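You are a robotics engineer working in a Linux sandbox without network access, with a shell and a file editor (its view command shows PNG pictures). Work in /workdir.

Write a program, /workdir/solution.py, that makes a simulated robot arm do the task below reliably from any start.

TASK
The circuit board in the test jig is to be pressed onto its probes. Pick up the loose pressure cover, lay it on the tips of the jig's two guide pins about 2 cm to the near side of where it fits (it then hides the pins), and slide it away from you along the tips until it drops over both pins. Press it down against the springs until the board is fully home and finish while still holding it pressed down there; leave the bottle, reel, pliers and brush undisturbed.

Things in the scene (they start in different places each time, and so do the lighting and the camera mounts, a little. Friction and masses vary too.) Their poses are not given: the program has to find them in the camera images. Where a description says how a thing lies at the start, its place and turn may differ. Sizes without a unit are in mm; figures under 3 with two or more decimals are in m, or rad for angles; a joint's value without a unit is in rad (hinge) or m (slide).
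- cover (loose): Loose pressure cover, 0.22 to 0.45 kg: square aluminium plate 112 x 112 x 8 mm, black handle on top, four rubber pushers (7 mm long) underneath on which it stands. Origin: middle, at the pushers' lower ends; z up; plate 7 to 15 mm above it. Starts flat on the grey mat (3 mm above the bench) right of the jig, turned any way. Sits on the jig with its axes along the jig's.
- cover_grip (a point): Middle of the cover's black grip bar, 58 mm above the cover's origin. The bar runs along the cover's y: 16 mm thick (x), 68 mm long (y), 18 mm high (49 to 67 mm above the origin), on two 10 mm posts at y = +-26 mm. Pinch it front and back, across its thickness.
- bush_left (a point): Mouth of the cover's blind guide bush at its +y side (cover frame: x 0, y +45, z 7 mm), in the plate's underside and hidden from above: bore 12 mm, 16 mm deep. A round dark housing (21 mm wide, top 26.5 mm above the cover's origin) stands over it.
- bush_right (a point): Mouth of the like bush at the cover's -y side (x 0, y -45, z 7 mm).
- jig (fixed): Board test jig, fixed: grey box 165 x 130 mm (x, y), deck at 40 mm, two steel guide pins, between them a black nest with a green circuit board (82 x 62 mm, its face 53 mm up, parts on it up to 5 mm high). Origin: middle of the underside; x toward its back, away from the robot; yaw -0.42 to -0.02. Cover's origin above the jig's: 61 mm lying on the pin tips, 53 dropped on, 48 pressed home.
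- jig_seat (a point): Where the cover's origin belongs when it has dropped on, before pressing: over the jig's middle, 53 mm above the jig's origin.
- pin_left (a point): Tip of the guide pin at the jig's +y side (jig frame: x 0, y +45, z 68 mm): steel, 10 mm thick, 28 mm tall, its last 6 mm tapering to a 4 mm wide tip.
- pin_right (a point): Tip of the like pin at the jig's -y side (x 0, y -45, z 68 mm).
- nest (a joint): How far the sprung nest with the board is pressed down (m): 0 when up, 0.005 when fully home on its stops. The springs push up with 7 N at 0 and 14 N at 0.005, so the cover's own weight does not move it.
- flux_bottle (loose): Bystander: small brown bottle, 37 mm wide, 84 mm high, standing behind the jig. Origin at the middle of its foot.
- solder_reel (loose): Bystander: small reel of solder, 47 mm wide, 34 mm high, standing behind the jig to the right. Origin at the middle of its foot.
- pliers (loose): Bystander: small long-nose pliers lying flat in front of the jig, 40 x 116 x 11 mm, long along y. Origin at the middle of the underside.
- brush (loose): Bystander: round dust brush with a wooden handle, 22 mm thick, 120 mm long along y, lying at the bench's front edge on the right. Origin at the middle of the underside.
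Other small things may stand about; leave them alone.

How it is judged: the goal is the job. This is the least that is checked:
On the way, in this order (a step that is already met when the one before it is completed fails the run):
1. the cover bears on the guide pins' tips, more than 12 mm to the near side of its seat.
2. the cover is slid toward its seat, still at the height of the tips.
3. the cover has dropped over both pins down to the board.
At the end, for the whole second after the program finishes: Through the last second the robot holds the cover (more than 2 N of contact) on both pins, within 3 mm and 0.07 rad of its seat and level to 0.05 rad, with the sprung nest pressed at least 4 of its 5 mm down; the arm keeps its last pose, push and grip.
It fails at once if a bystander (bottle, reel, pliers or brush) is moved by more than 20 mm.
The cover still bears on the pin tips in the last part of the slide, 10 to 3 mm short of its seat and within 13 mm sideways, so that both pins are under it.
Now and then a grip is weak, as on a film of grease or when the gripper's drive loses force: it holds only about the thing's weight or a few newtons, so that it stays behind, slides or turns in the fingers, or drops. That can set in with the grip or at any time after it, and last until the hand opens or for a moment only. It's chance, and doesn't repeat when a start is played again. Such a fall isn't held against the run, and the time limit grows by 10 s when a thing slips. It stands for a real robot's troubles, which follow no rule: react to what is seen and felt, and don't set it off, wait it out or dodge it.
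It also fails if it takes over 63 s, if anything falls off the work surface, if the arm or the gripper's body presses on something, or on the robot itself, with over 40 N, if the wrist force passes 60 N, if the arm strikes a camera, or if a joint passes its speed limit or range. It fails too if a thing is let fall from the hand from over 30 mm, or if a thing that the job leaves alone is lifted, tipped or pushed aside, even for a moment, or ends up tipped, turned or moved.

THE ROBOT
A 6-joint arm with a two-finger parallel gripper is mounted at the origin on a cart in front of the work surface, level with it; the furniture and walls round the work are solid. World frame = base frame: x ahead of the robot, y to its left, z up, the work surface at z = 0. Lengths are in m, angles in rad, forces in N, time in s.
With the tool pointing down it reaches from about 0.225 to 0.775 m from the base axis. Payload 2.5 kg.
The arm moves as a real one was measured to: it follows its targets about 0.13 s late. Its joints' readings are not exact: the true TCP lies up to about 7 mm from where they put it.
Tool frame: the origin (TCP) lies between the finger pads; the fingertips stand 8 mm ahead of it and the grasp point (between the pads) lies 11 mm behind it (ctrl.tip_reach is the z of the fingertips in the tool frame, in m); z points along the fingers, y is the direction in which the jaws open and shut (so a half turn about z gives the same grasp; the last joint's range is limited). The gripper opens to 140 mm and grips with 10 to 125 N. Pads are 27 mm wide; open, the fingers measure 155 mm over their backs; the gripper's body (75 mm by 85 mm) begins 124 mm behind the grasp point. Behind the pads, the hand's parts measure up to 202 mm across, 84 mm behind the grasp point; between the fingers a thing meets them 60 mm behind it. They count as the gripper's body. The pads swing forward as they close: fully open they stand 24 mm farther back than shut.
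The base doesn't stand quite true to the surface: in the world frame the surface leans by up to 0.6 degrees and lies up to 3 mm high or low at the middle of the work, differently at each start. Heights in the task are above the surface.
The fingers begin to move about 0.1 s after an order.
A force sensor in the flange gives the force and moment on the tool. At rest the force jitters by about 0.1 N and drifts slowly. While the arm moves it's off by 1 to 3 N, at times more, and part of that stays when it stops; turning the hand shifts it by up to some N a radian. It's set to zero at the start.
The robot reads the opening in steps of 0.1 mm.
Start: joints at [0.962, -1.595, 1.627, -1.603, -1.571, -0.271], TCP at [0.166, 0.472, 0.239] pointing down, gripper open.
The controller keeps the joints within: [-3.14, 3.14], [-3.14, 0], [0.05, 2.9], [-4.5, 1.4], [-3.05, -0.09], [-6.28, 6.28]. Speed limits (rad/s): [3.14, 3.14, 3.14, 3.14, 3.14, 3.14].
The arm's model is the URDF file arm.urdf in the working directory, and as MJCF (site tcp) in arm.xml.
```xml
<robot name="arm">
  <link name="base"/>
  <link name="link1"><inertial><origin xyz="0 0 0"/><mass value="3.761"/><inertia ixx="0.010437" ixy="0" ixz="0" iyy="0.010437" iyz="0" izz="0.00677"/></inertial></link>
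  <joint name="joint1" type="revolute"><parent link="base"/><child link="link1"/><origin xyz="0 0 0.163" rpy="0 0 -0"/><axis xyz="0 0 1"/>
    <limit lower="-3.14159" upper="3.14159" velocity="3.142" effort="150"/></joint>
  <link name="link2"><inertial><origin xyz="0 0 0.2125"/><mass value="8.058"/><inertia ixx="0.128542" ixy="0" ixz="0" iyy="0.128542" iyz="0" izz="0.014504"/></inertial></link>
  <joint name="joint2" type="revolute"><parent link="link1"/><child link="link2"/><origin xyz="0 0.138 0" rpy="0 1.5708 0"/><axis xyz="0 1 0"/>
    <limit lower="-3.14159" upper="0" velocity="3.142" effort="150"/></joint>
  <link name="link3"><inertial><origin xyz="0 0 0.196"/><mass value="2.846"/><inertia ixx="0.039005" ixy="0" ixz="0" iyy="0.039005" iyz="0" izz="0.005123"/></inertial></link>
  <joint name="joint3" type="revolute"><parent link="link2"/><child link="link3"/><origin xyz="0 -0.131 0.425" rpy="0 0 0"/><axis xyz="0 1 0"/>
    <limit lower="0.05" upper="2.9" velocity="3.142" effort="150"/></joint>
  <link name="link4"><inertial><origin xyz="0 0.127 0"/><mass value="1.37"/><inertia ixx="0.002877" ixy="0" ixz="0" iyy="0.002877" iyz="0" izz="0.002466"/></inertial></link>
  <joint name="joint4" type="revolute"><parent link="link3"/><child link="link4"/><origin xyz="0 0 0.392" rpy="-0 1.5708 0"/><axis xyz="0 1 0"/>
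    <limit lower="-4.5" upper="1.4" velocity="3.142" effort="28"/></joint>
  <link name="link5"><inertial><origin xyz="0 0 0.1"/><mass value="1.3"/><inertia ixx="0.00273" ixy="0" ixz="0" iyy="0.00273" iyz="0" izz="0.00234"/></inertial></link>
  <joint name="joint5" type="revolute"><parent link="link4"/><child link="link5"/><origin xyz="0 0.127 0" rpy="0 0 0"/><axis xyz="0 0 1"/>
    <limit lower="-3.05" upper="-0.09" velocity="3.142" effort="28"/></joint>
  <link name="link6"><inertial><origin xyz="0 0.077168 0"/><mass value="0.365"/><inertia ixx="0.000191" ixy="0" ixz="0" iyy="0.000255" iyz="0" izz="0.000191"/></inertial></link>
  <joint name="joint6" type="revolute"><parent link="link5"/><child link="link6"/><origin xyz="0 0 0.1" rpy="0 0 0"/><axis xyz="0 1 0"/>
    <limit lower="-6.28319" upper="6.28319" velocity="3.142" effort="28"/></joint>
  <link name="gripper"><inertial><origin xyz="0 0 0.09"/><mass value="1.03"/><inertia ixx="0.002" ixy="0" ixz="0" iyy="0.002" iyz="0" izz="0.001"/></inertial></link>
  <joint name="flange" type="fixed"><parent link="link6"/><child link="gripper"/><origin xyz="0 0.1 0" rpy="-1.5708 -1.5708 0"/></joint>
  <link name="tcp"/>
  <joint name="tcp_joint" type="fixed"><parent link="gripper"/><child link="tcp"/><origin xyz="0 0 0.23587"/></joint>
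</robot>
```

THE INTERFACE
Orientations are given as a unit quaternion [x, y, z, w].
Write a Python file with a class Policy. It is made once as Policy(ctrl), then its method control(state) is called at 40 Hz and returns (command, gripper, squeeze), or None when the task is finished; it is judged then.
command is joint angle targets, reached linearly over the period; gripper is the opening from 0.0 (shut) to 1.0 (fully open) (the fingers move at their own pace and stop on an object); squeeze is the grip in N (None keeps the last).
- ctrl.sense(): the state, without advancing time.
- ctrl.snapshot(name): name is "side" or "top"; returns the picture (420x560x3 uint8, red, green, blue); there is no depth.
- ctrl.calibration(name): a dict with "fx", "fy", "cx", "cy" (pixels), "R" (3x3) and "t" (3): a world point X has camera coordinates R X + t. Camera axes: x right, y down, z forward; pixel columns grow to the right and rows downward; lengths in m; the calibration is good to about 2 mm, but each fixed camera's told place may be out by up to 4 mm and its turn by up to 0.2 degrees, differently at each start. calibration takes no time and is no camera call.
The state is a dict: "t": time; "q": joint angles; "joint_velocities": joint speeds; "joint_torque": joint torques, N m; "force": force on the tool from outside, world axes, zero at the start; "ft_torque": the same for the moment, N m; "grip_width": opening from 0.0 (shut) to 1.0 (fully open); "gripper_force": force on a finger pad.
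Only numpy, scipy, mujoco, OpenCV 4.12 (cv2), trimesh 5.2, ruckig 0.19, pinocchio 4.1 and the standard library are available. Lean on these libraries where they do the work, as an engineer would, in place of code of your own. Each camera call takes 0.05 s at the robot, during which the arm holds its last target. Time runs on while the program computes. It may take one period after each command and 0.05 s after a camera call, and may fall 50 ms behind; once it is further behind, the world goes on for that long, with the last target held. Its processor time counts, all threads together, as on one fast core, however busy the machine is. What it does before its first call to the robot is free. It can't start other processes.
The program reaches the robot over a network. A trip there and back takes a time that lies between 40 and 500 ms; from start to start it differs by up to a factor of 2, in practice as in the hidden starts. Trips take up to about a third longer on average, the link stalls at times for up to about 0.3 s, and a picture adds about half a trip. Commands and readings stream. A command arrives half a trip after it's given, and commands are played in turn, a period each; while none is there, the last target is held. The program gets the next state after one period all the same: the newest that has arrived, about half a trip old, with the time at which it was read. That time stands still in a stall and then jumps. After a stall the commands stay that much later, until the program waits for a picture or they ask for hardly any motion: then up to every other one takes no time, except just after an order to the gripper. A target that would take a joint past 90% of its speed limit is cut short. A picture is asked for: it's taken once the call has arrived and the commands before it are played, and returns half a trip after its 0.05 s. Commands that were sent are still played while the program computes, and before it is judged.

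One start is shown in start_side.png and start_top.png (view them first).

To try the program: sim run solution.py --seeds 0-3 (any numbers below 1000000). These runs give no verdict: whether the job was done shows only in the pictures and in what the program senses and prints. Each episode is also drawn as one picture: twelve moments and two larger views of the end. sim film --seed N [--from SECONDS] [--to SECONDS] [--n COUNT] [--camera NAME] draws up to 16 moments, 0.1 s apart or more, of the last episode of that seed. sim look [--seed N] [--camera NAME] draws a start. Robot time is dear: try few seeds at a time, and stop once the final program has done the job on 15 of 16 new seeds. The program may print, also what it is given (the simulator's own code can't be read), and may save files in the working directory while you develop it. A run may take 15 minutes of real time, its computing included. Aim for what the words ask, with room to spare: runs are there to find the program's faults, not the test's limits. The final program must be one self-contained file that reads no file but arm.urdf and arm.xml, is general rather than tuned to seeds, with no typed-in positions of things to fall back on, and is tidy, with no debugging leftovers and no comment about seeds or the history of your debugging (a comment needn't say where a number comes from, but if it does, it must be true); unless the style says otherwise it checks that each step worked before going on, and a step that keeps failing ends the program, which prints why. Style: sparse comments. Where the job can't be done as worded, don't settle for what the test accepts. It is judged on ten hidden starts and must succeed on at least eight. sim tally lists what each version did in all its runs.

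View /workdir/start_side.png

View /workdir/start_top.png

```bash
cd /workdir; ls -la; cat arm.xml; sim --help; sim run --help; sim look --help; sim film --help; nproc
```

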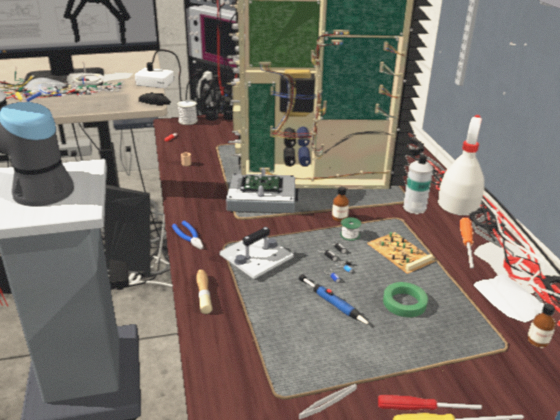

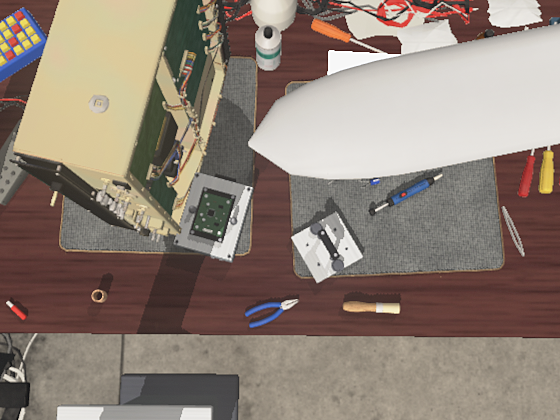

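```text
total 740
drwxr-xr-x  3 agent agent   4096 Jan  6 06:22 .
drwxr-xr-x 23 root  root    4096 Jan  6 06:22 ..
-rw-r--r--  1 agent agent   2854 Jan  1  1970 arm.urdf
-rw-r--r--  1 agent agent   1910 Jan  1  1970 arm.xml
drwxr-xr-x  2 agent agent   4096 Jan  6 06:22 pics
-rw-r--r--  1 agent agent 399262 Jan  1  1970 start_side.png
-rw-r--r--  1 agent agent 332939 Jan  1  1970 start_top.png
<mujoco model="arm">
  <compiler angle="radian" eulerseq="XYZ"/>
  <worldbody>
    <body name="link1" pos="0 0 0.163" euler="0 0 -0">
      <joint name="joint1" axis="0 0 1" range="-3.14159 3.14159" armature="2.92"/>
      <inertial pos="0 0 0" mass="3.761" fullinertia="0.010437 0.010437 0.00677 0 0 0"/>
      <body name="link2" pos="0 0.138 0" euler="0 1.5708 0">
        <joint name="joint2" axis="0 1 0" range="-3.14159 0" armature="2.93"/>
        <inertial pos="0 0 0.2125" mass="8.058" fullinertia="0.128542 0.128542 0.014504 0 0 0"/>
        <body name="link3" pos="0 -0.131 0.425" euler="0 0 0">
          <joint name="joint3" axis="0 1 0" range="0.05 2.9" armature="2.59"/>
          <inertial pos="0 0 0.196" mass="2.846" fullinertia="0.039005 0.039005 0.005123 0 0 0"/>
          <body name="link4" pos="0 0 0.392" euler="-0 1.5708 0">
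            <joint name="joint4" axis="0 1 0" range="-4.5 1.4" armature="0.304"/>
            <inertial pos="0 0.127 0" mass="1.37" fullinertia="0.002877 0.002877 0.002466 0 0 0"/>
            <body name="link5" pos="0 0.127 0" euler="0 0 0">
              <joint name="joint5" axis="0 0 1" range="-3.05 -0.09" armature="0.299"/>
              <inertial pos="0 0 0.1" mass="1.3" fullinertia="0.00273 0.00273 0.00234 0 0 0"/>
              <body name="link6" pos="0 0 0.1" euler="0 0 0">
                <joint name="joint6" axis="0 1 0" range="-6.28319 6.28319" armature="0.292"/>
                <inertial pos="0 0.077168 0" mass="0.365" fullinertia="0.000191 0.000255 0.000191 0 0 0"/>
                <body name="gripper" pos="0 0.1 0" euler="-1.5708 -1.5708 0">
                  <inertial pos="0 0 0.090" mass="1.03" diaginertia="0.002 0.002 0.001"/>
                  <site name="tcp" pos="0 0 0.23587"/>
                </body>
              </body>
            </body>
          </body>
        </body>
      </body>
    </body>
  </worldbody>
</mujoco>usage: sim [-h] {run,look,film,tally} ...

positional arguments:
  {run,look,film,tally}

options:
  -h, --help            show this help message and exit
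usage: sim run [-h] [--seeds SEEDS] [--film] program

positional arguments:
  program

options:
  -h, --help     show this help message and exit
  --seeds SEEDS
  --film
usage: sim look [-h] [--seed SEED] [--camera CAMERA]

options:
  -h, --help       show this help message and exit
  --seed SEED
  --camera CAMERA
usage: sim film [-h] [--seed SEED] [--from START] [--to STOP] [--n N]
                [--camera CAMERA]

options:
  -h, --help       show this help message and exit
  --seed SEED
  --from START
  --to STOP
  --n N
  --camera CAMERA
4
```

```bash
cd /workdir; for s in 0 1 2; do sim look --seed $s; done; sim look --seed 0 --camera top; ls pics; sim tally
```

```text
picture: /workdir/pics/look_1.png
picture: /workdir/pics/look_2.png
picture: /workdir/pics/look_3.png
picture: /workdir/pics/look_4.png
look_1.png
look_2.png
look_3.png
look_4.png
no runs yet
```

View /workdir/pics/look_1.png

View /workdir/pics/look_4.png

```bash
cd /workdir; python -c "
import cv2
for i in range(1,5): print(cv2.imread(f'pics/look_{i}.png').shape)
a=cv2.imread('start_top.png')[160:300,160:380];b=cv2.imread('start_side.png')[155:295,190:410]
cv2.imwrite('pics/z.png',cv2.resize(np.vstack([a,b]) if 0 else cv2.vconcat([a,b]),None,fx=5,fy=5,interpolation=cv2.INTER_CUBIC))"
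```

View /workdir/pics/z.png

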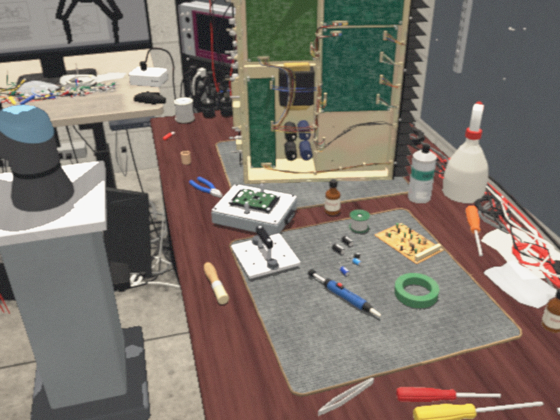

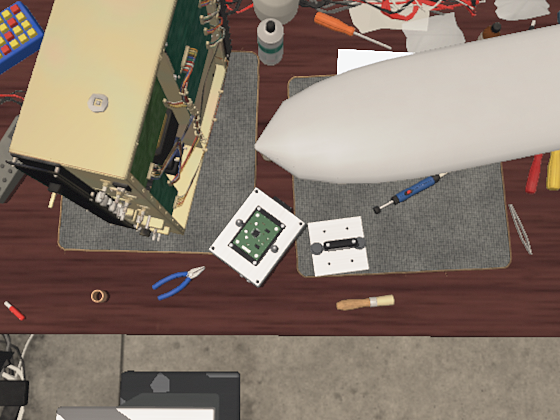

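```text
(420, 560, 3)
(420, 560, 3)
(420, 560, 3)
(420, 560, 3)
```

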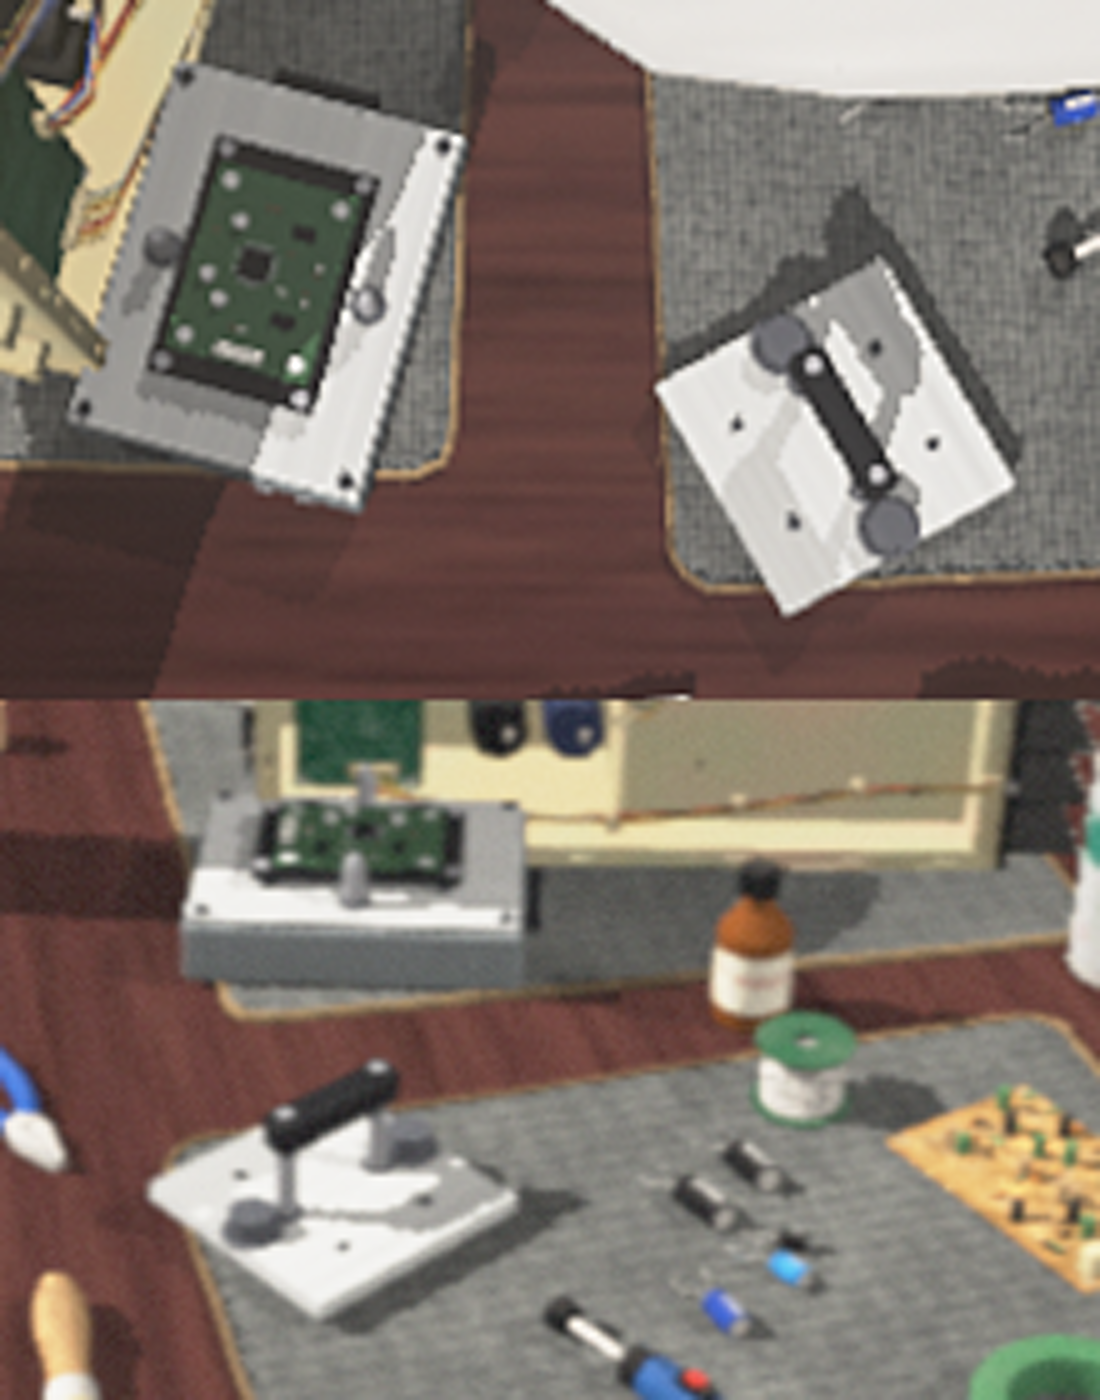

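```bash
cd /workdir; mkdir -p data; cat > cap.py <<'E'
import numpy as np, pickle, glob, time
class Policy:
    def __init__(s, ctrl):
        s.c=ctrl
        d={}
        print([a for a in dir(ctrl) if not a.startswith('_')], ctrl.tip_reach)
        for n in ('top','side'):
            t=ctrl.sense()['t']
            d[n]=ctrl.snapshot(n); d[n+'_cal']=ctrl.calibration(n)
            print(n,t,ctrl.sense()['t'])
        d['top2']=ctrl.snapshot('top')
        k=len(glob.glob('data/cap*.pkl'))
        pickle.dump(d,open(f'data/cap{k}_{int(d["top"].sum())}.pkl','wb'))
        for n in ('top','side'):
            c=d[n+'_cal'];R=np.array(c['R']);print(n,c['fx'],c['fy'],c['cx'],c['cy'],-R.T@c['t'],R[2])
        print(ctrl.sense())
    def control(s,st): return None
E
sim run cap.py --seeds 0-7; ls data; sim tally
```

```text
seed 0: ran (2.24 s)
  peaks (forces smoothed over 0.04 s; joint_speed as a share of its limit): {'wrist_N': 0.02, 'joint_speed': 0.0}
  printed:
    ['IKError', 'calibration', 'sense', 'snapshot', 'tip_reach'] 0.008
    top 0.0 0.2167
    side 0.2167 0.525
    top 650.2254690981392 650.2254690981392 272.8490861840037 211.87122663204218 [ 0.33303071 -0.28235665  1.36984781] [ 0.162085    0.0037916  -0.98676951]
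    side 584.4211689690272 584.4211689690272 273.85035427105043 201.52133685529802 [ 0.26518571 -1.38724821  0.75839552] [ 0.20181853  0.82849704 -0.52236188]
    {'t': 0.8417, 'q': array([ 0.961704, -1.5945  ,  1.627212, -1.603488, -1.570812, -0.271308]), 'joint_velocities': array([ 0.0002802 ,  0.00018562, -0.00070513,  0.00043653,  0.00039329,
           -0.00024656]), 'joint_torque': array([ -0.06862286, -22.96443858, -23.73723734,  -2.63022468,
            -0.04294299,   0.04522672]), 'force': array([ 0.07283831, -0.07273541, -0.16931546]), 'ft_torque': array([ 0.00338675,  0.00301847, -0.00478544]), 'gripper_force': 0.0, 'grip_width': 1.0003499999999999}
seed 1: ran (2.1 s)
  peaks (forces smoothed over 0.04 s; joint_speed as a share of its limit): {'wrist_N': 0.03, 'joint_speed': 0.0}
  printed:
    ['IKError', 'calibration', 'sense', 'snapshot', 'tip_reach'] 0.008
    top 0.0 0.1917
    side 0.1917 0.4417
    top 650.2254690981392 650.2254690981392 272.8490861840037 211.87122663204218 [ 0.34634514 -0.28543048  1.3656493 ] [ 0.12956975 -0.00850434 -0.99153384]
    side 584.4211689690272 584.4211689690272 273.85035427105043 201.52133685529802 [ 0.28909371 -1.37737962  0.78725128] [ 0.18304275  0.81064334 -0.55619487]
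    {'t': 0.725, 'q': array([ 0.961692, -1.5945  ,  1.627212, -1.6035  , -1.570812, -0.271308]), 'joint_velocities': array([ 5.57350688e-05, -1.32117535e-04,  1.54097620e-04, -6.61224804e-05,
            1.91089142e-03, -1.04193963e-04]), 'joint_torque': array([ -0.25807603, -22.59432485, -23.70692037,  -2.52562395,
             0.05929601,  -0.03035991]), 'force': array([-0.0219428 , -0.06470179, -0.36299595]), 'ft_torque': array([-0.00207507,  0.00180905,  0.00453993]), 'gripper_force': 0.0, 'grip_width': 1.0003499999999999}
seed 2: ran (2.18 s)
  peaks (forces smoothed over 0.04 s; joint_speed as a share of its limit): {'wrist_N': 0.03, 'joint_speed': 0.0}
  printed:
    ['IKError', 'calibration', 'sense', 'snapshot', 'tip_reach'] 0.008
    top 0.0 0.2583
    side 0.2583 0.5333
    top 650.2254690981392 650.2254690981392 272.8490861840037 211.87122663204218 [ 0.31711563 -0.30239224  1.38978426] [ 0.15876772  0.0091205  -0.98727384]
    side 584.4211689690272 584.4211689690272 273.85035427105043 201.52133685529802 [ 0.28574299 -1.38947245  0.77081287] [ 0.19504569  0.83420264 -0.51581308]
    {'t': 0.7917, 'q': array([ 0.961704, -1.594488,  1.627212, -1.603524, -1.5708  , -0.271296]), 'joint_velocities': array([ 0.00010497, -0.00058809,  0.00080731, -0.00038346,  0.00127812,
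           -0.00047169]), 'joint_torque': array([ 4.72112320e-02, -2.30894990e+01, -2.37180671e+01, -2.63715199e+00,
            9.43274531e-03, -3.62567558e-02]), 'force': array([ 0.03368512, -0.06674509,  0.12139367]), 'ft_torque': array([ 0.00502101, -0.00234487,  0.0026723 ]), 'gripper_force': 0.0, 'grip_width': 1.0003499999999999}
seed 3: ran (2.25 s)
  peaks (forces smoothed over 0.04 s; joint_speed as a share of its limit): {'wrist_N': 0.04, 'joint_speed': 0.0}
  printed:
    ['IKError', 'calibration', 'sense', 'snapshot', 'tip_reach'] 0.008
    top 0.0 0.225
    side 0.225 0.525
    top 650.2254690981392 650.2254690981392 272.8490861840037 211.87122663204218 [ 0.32130673 -0.29728106  1.38170022] [ 0.15486373  0.00660411 -0.98791377]
    side 584.4211689690272 584.4211689690272 273.85035427105043 201.52133685529802 [ 0.257058   -1.38966541  0.76754156] [ 0.21134436  0.82130551 -0.52989699]
    {'t': 0.8667, 'q': array([ 0.961704, -1.5945  ,  1.627188, -1.6035  , -1.5708  , -0.271296]), 'joint_velocities': array([-0.00048662, -0.00043288,  0.00021264, -0.00046265,  0.00164381,
            0.00062386]), 'joint_torque': array([ 2.43845043e-01, -2.31290483e+01, -2.37301900e+01, -2.52557589e+00,
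            2.96028711e-03, -5.02510871e-03]), 'force': array([0.10743995, 0.02081941, 0.02996298]), 'ft_torque': array([0.0077739 , 0.00278126, 0.00195985]), 'gripper_force': 0.0, 'grip_width': 1.0003499999999999}
seed 4: ran (2.11 s)
  peaks (forces smoothed over 0.04 s; joint_speed as a share of its limit): {'wrist_N': 0.02, 'joint_speed': 0.0}
  printed:
    ['IKError', 'calibration', 'sense', 'snapshot', 'tip_reach'] 0.008
    top 0.0 0.2
    side 0.2 0.475
    top 650.2254690981392 650.2254690981392 272.8490861840037 211.87122663204218 [ 0.34483231 -0.28527554  1.36575764] [ 0.15821045 -0.01087939 -0.98734548]
    side 584.4211689690272 584.4211689690272 273.85035427105043 201.52133685529802 [ 0.27633041 -1.37445919  0.79165449] [ 0.20544585  0.81632755 -0.53981602]
    {'t': 0.7167, 'q': array([ 0.961692, -1.5945  ,  1.627212, -1.6035  , -1.5708  , -0.271296]), 'joint_velocities': array([-1.42191812e-03,  7.62550837e-05, -8.14816661e-04,  1.10747900e-03,
           -4.16859262e-04,  2.62060995e-03]), 'joint_torque': array([ -0.15736754, -22.52713911, -23.67710075,  -2.59217919,
             0.06788212,   0.08630789]), 'force': array([-0.06274886,  0.24930854, -0.15397992]), 'ft_torque': array([ 0.00138852,  0.00149529, -0.0014028 ]), 'gripper_force': 0.0, 'grip_width': 1.0003499999999999}
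seed 5: ran (2.16 s)
  peaks (forces smoothed over 0.04 s; joint_speed as a share of its limit): {'wrist_N': 0.02, 'joint_speed': 0.0}
  printed:
    ['IKError', 'calibration', 'sense', 'snapshot', 'tip_reach'] 0.008
    top 0.0 0.1167
    side 0.1167 0.5333
    top 650.2254690981392 650.2254690981392 272.8490861840037 211.87122663204218 [ 0.310874   -0.29908344  1.39022722] [ 0.16892745  0.0044692  -0.98561836]
    side 584.4211689690272 584.4211689690272 273.85035427105043 201.52133685529802 [ 0.29477757 -1.39437499  0.75921221] [ 0.1744841   0.83733845 -0.51809228]
    {'t': 0.7917, 'q': array([ 0.961704, -1.5945  ,  1.627188, -1.6035  , -1.5708  , -0.271296]), 'joint_velocities': array([ 6.19866028e-04,  8.69354532e-04,  1.21632617e-04, -4.98209947e-04,
            2.61202369e-04,  8.95816869e-05]), 'joint_torque': array([ -0.06543443, -23.19845292, -23.66542337,  -2.60750823,
             0.05092197,   0.08946706]), 'force': array([-0.16069608,  0.09066823, -0.05946091]), 'ft_torque': array([ 0.00732771, -0.00609278,  0.00722604]), 'gripper_force': 0.0, 'grip_width': 1.0003499999999999}
seed 6: ran (2.37 s)
  peaks (forces smoothed over 0.04 s; joint_speed as a share of its limit): {'wrist_N': 0.01, 'joint_speed': 0.0}
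  printed:
    ['IKError', 'calibration', 'sense', 'snapshot', 'tip_reach'] 0.008
    top 0.0 0.2583
    side 0.2583 0.6167
    top 650.2254690981392 650.2254690981392 272.8490861840037 211.87122663204218 [ 0.32920504 -0.30877884  1.39442002] [ 0.14663244  0.00744561 -0.98916303]
    side 584.4211689690272 584.4211689690272 273.85035427105043 201.52133685529802 [ 0.27432867 -1.39131469  0.7867837 ] [ 0.19377444  0.82391169 -0.5325608 ]
    {'t': 0.95, 'q': array([ 0.961704, -1.594488,  1.627212, -1.603488, -1.570788, -0.271296]), 'joint_velocities': array([ 0.00027947, -0.00080508, -0.00020867, -0.0005308 ,  0.00120873,
            0.0001649 ]), 'joint_torque': array([-1.80713672e-01, -2.26528580e+01, -2.36458824e+01, -2.61085376e+00,
           -2.00120518e-02,  5.19038828e-02]), 'force': array([ 0.05646161, -0.00793049, -0.00805247]), 'ft_torque': array([-0.00235977,  0.00374957, -0.00336564]), 'gripper_force': 0.0, 'grip_width': 1.0003499999999999}
seed 7: ran (2.22 s)
  peaks (forces smoothed over 0.04 s; joint_speed as a share of its limit): {'wrist_N': 0.02, 'joint_speed': 0.0}
  printed:
    ['IKError', 'calibration', 'sense', 'snapshot', 'tip_reach'] 0.008
    top 0.0 0.2
    side 0.2 0.525
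    top 650.2254690981392 650.2254690981392 272.8490861840037 211.87122663204218 [ 0.33049005 -0.28724476  1.36090775] [ 0.14816333 -0.01924062 -0.98877572]
    side 584.4211689690272 584.4211689690272 273.85035427105043 201.52133685529802 [ 0.2638245  -1.40923603  0.74588788] [ 0.20033629  0.83888112 -0.50610654]
    {'t': 0.8417, 'q': array([ 0.961692, -1.594512,  1.627188, -1.6035  , -1.5708  , -0.271308]), 'joint_velocities': array([ 2.02842005e-04,  1.45689455e-04, -2.06820413e-05, -1.24532263e-03,
            1.06575028e-03, -6.86769399e-04]), 'joint_torque': array([  0.12444904, -23.08676761, -23.64921794,  -2.58746067,
            -0.09410735,  -0.04528222]), 'force': array([0.12813708, 0.11155704, 0.17913818]), 'ft_torque': array([ 0.00816452,  0.00461479, -0.00890234]), 'gripper_force': 0.0, 'grip_width': 1.0003499999999999}
8 run
cap0_86440114.pkl
cap1_87424217.pkl
cap2_86054288.pkl
cap3_84340545.pkl
cap4_79429181.pkl
cap5_83675662.pkl
cap6_88139647.pkl
cap7_77083046.pkl
version 1, cap.py: 8 runs, on seeds 0-7; peak wrist force 0 N, highest fall 0 mm, largest shift of a thing to be left alone 0 mm
The program as it stands hasn't run.
```

```bash
cd /workdir; cat > v.py <<'E'
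import pickle,glob,cv2,numpy as np
T=[];S=[]
for f in sorted(glob.glob('data/cap*.pkl')):
    d=pickle.load(open(f,'rb'))
    T.append(d['top'][160:320,150:410,::-1]);S.append(d['side'][150:310,160:420,::-1])
    print(np.abs(d['top'].astype(int)-d['top2']).mean())
g=lambda L:cv2.resize(np.vstack([np.hstack(L[i:i+2]) for i in range(0,8,2)]),None,fx=3,fy=3,interpolation=cv2.INTER_CUBIC)
cv2.imwrite('pics/T.png',g(T));cv2.imwrite('pics/S.png',g(S))
E
python v.py
```

View /workdir/pics/T.png

View /workdir/pics/S.png

```text
0.6886011904761905
0.6884126984126984
0.6863732993197279
0.7010501700680272
0.7101686507936508
0.7123030045351474
0.6970323129251701
0.7425240929705216
```

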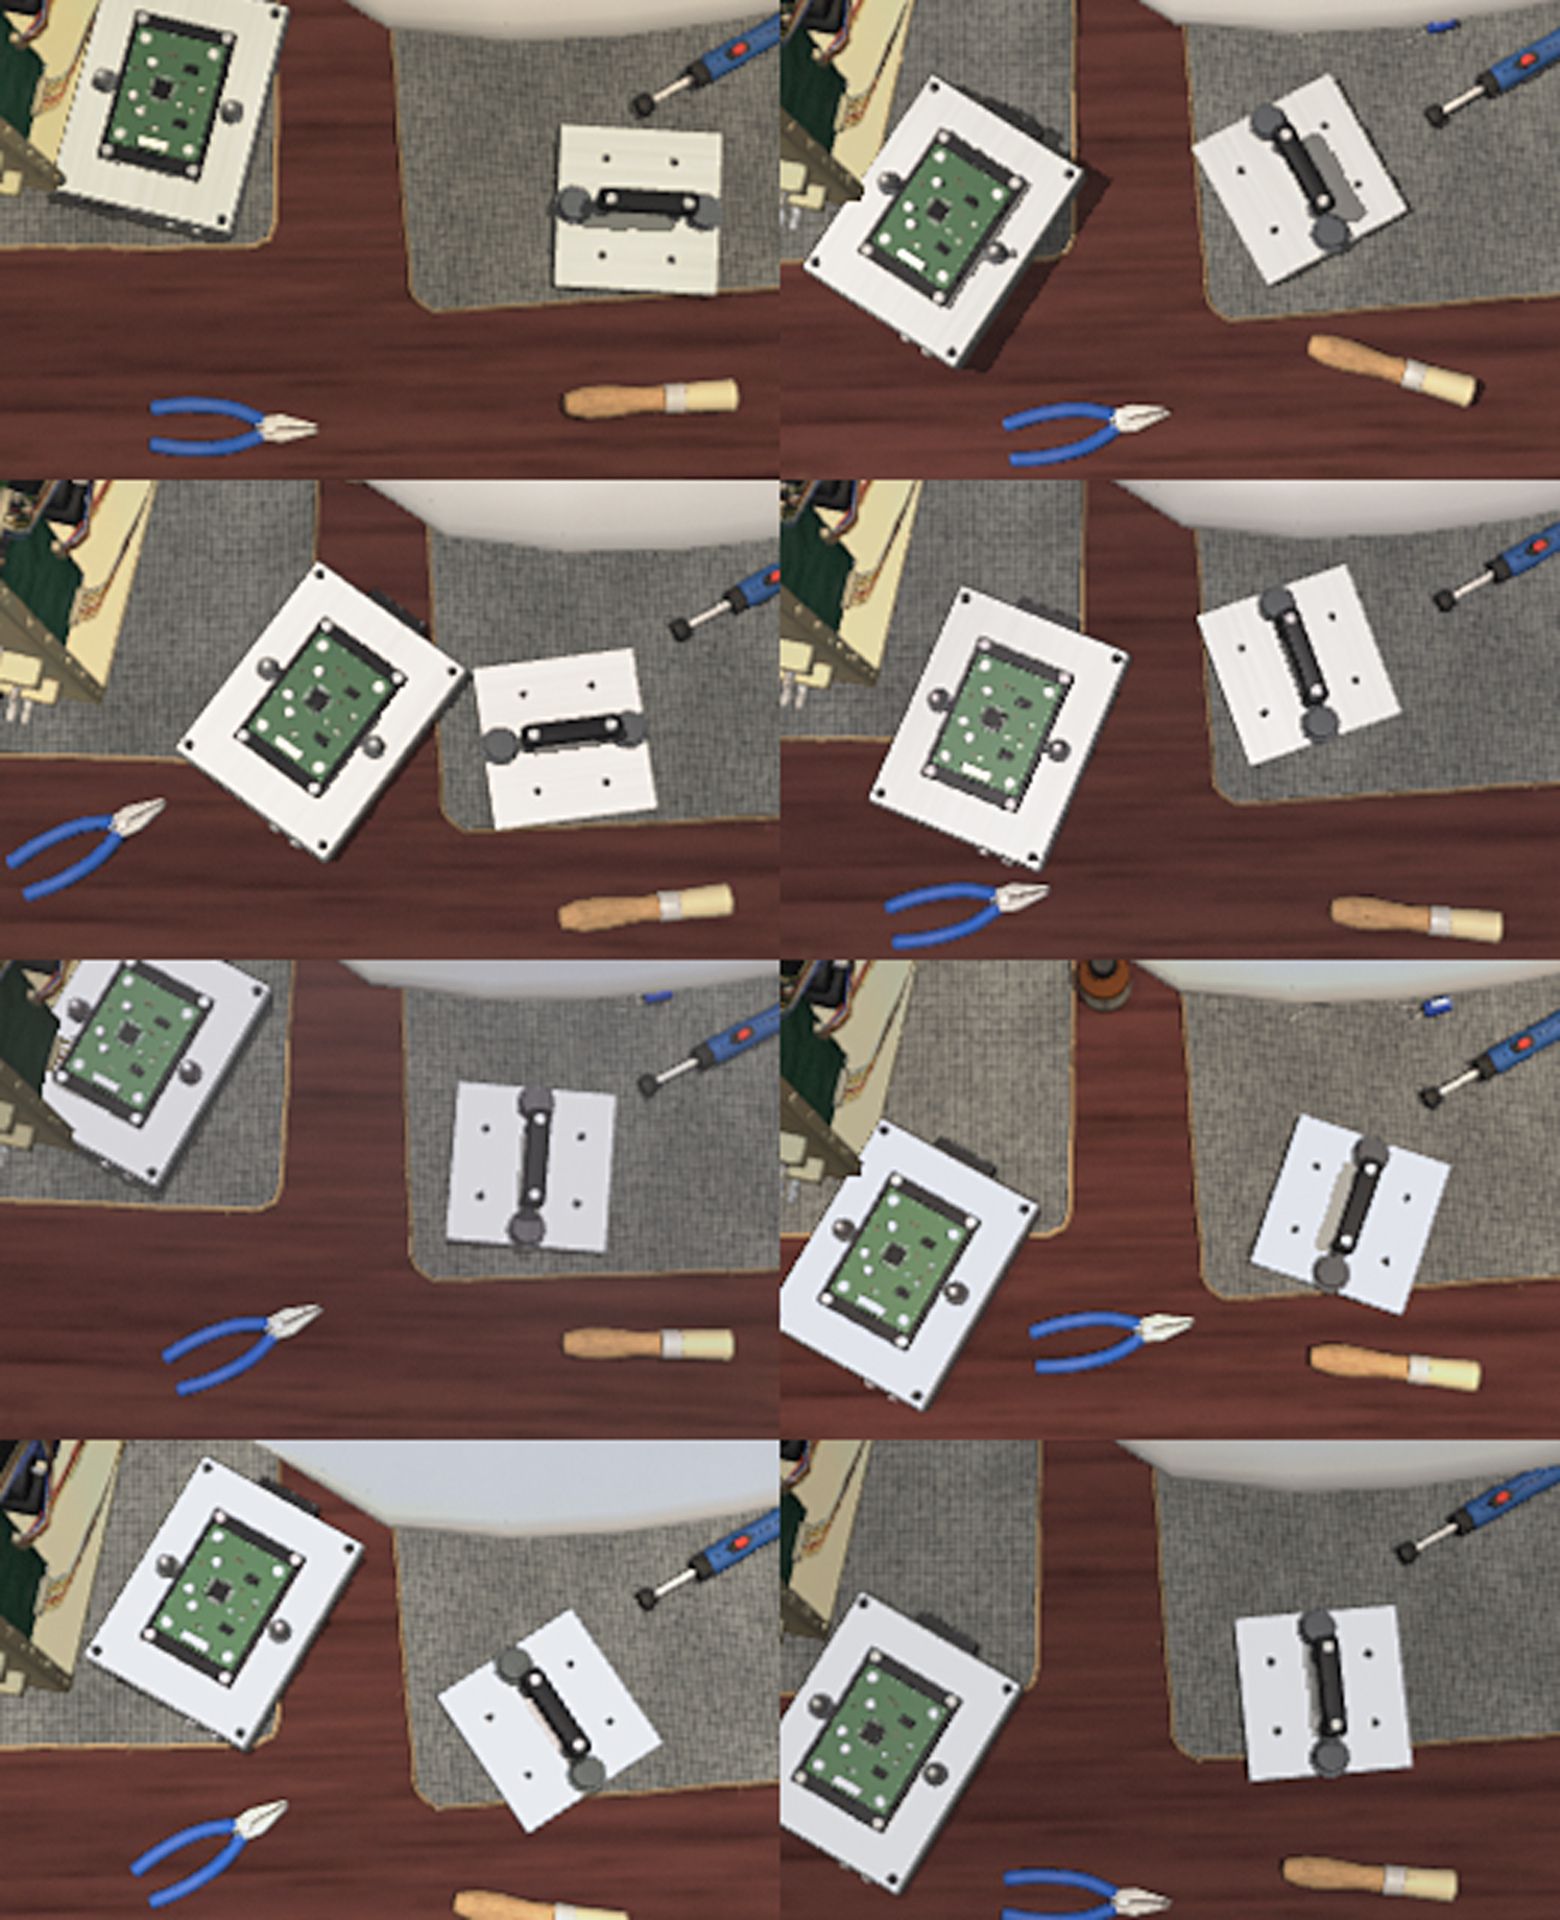

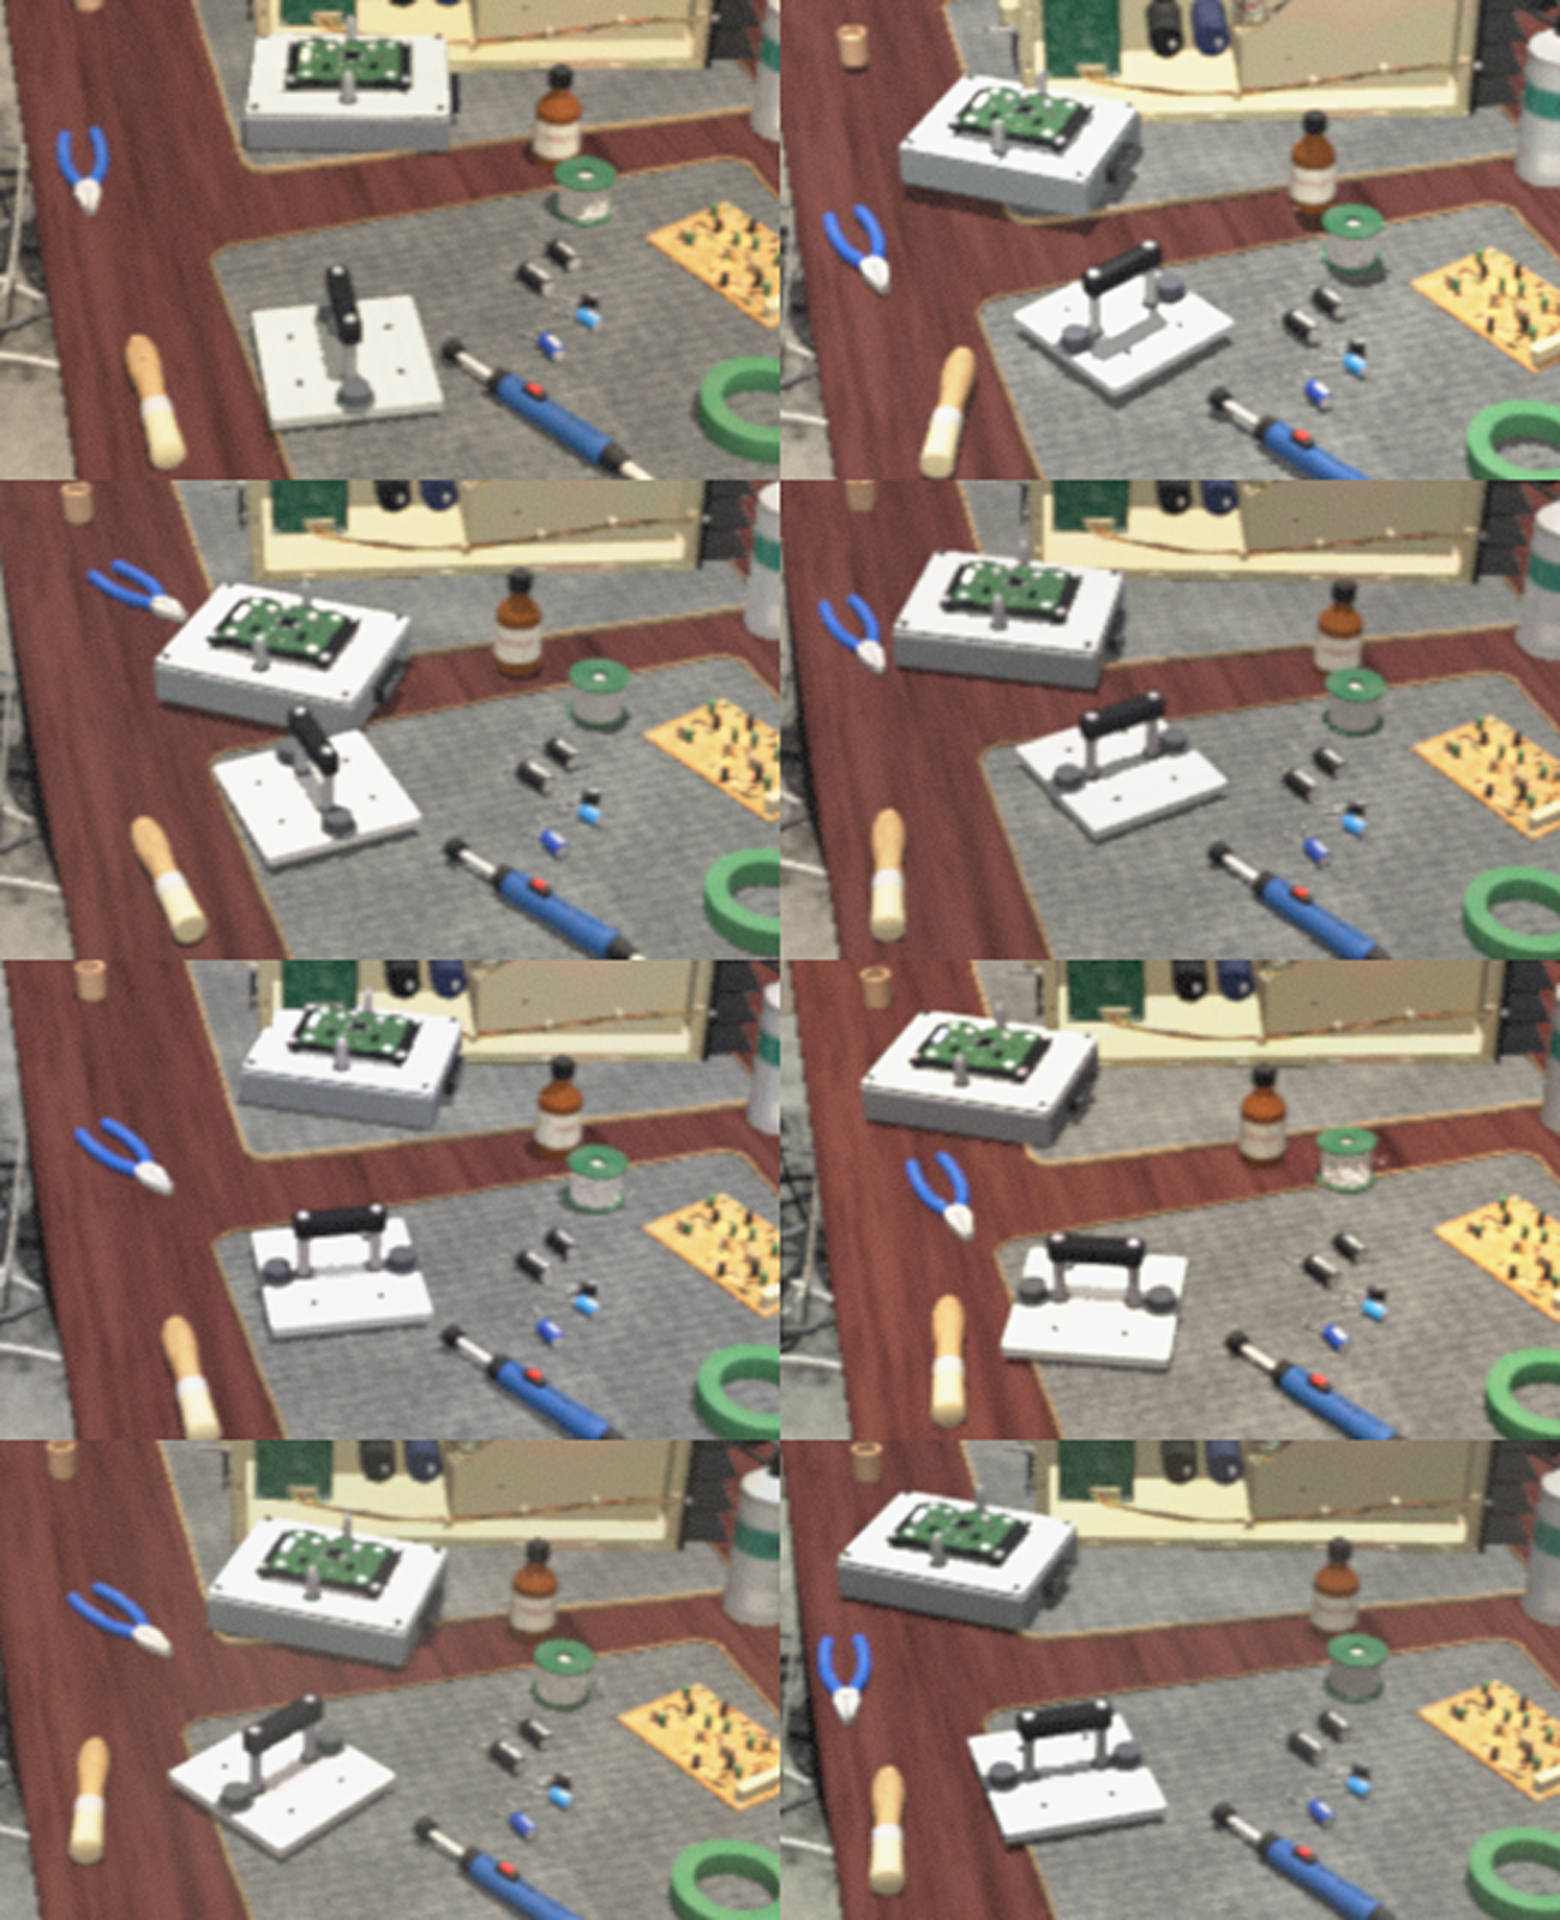

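```bash
cd /workdir; cat > v2.py <<'E'
import pickle,glob,cv2,numpy as np
def rect(im,c,z,x0,x1,y0,y1,res):
    X,Y=np.meshgrid(np.arange(x1,x0,-res),np.arange(y1,y0,-res),indexing='ij')
    P=np.stack([X,Y,X*0+z],-1)@np.array(c['R']).T+c['t']
    return cv2.remap(im,(c['fx']*P[...,0]/P[...,2]+c['cx']).astype('f'),(c['fy']*P[...,1]/P[...,2]+c['cy']).astype('f'),cv2.INTER_CUBIC)
if __name__=='__main__':
    d=pickle.load(open(sorted(glob.glob('data/cap*.pkl'))[4],'rb'))
    print(d['top_cal'],d['side_cal'])
    a=rect(d['top'],d['top_cal'],0.04,0,1.0,-.8,.4,.001)[...,::-1].copy()
    for k in range(13):
        cv2.line(a,(k*100,0),(k*100,1000),(0,255,255));cv2.putText(a,f'{.4-k*.1:.1f}',(k*100+2,990),0,.5,(0,255,255))
        cv2.line(a,(0,k*100),(1200,k*100),(0,255,255));cv2.putText(a,f'{1-k*.1:.1f}',(2,k*100-2),0,.5,(0,255,255))
    cv2.imwrite('pics/R.png',a)
    cv2.imwrite('pics/S.png',cv2.resize(d['side'][...,::-1],None,fx=2.5,fy=2.5,interpolation=cv2.INTER_CUBIC))
E
python v2.py
```

View /workdir/pics/R.png

View /workdir/pics/S.png

```text
{'fx': 650.2254690981392, 'fy': 650.2254690981392, 'cx': 272.8490861840037, 'cy': 211.87122663204218, 'R': array([[ 0.02286387, -0.99973003, -0.00413583],
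       [-0.98892678, -0.02200964, -0.14676309],
       [ 0.14663244,  0.00744561, -0.98916303]]), 't': array([-0.3104553 ,  0.52341296,  1.33333563])} {'fx': 584.4211689690272, 'fy': 584.4211689690272, 'cx': 273.85035427105043, 'cy': 201.52133685529802, 'R': array([[ 0.97302797, -0.2306699 , -0.00282349],
       [-0.12517205, -0.51764943, -0.84638704],
       [ 0.19377444,  0.82391169, -0.5325608 ]]), 't': array([-0.58564241, -0.01995144,  1.5121727 ])}
```

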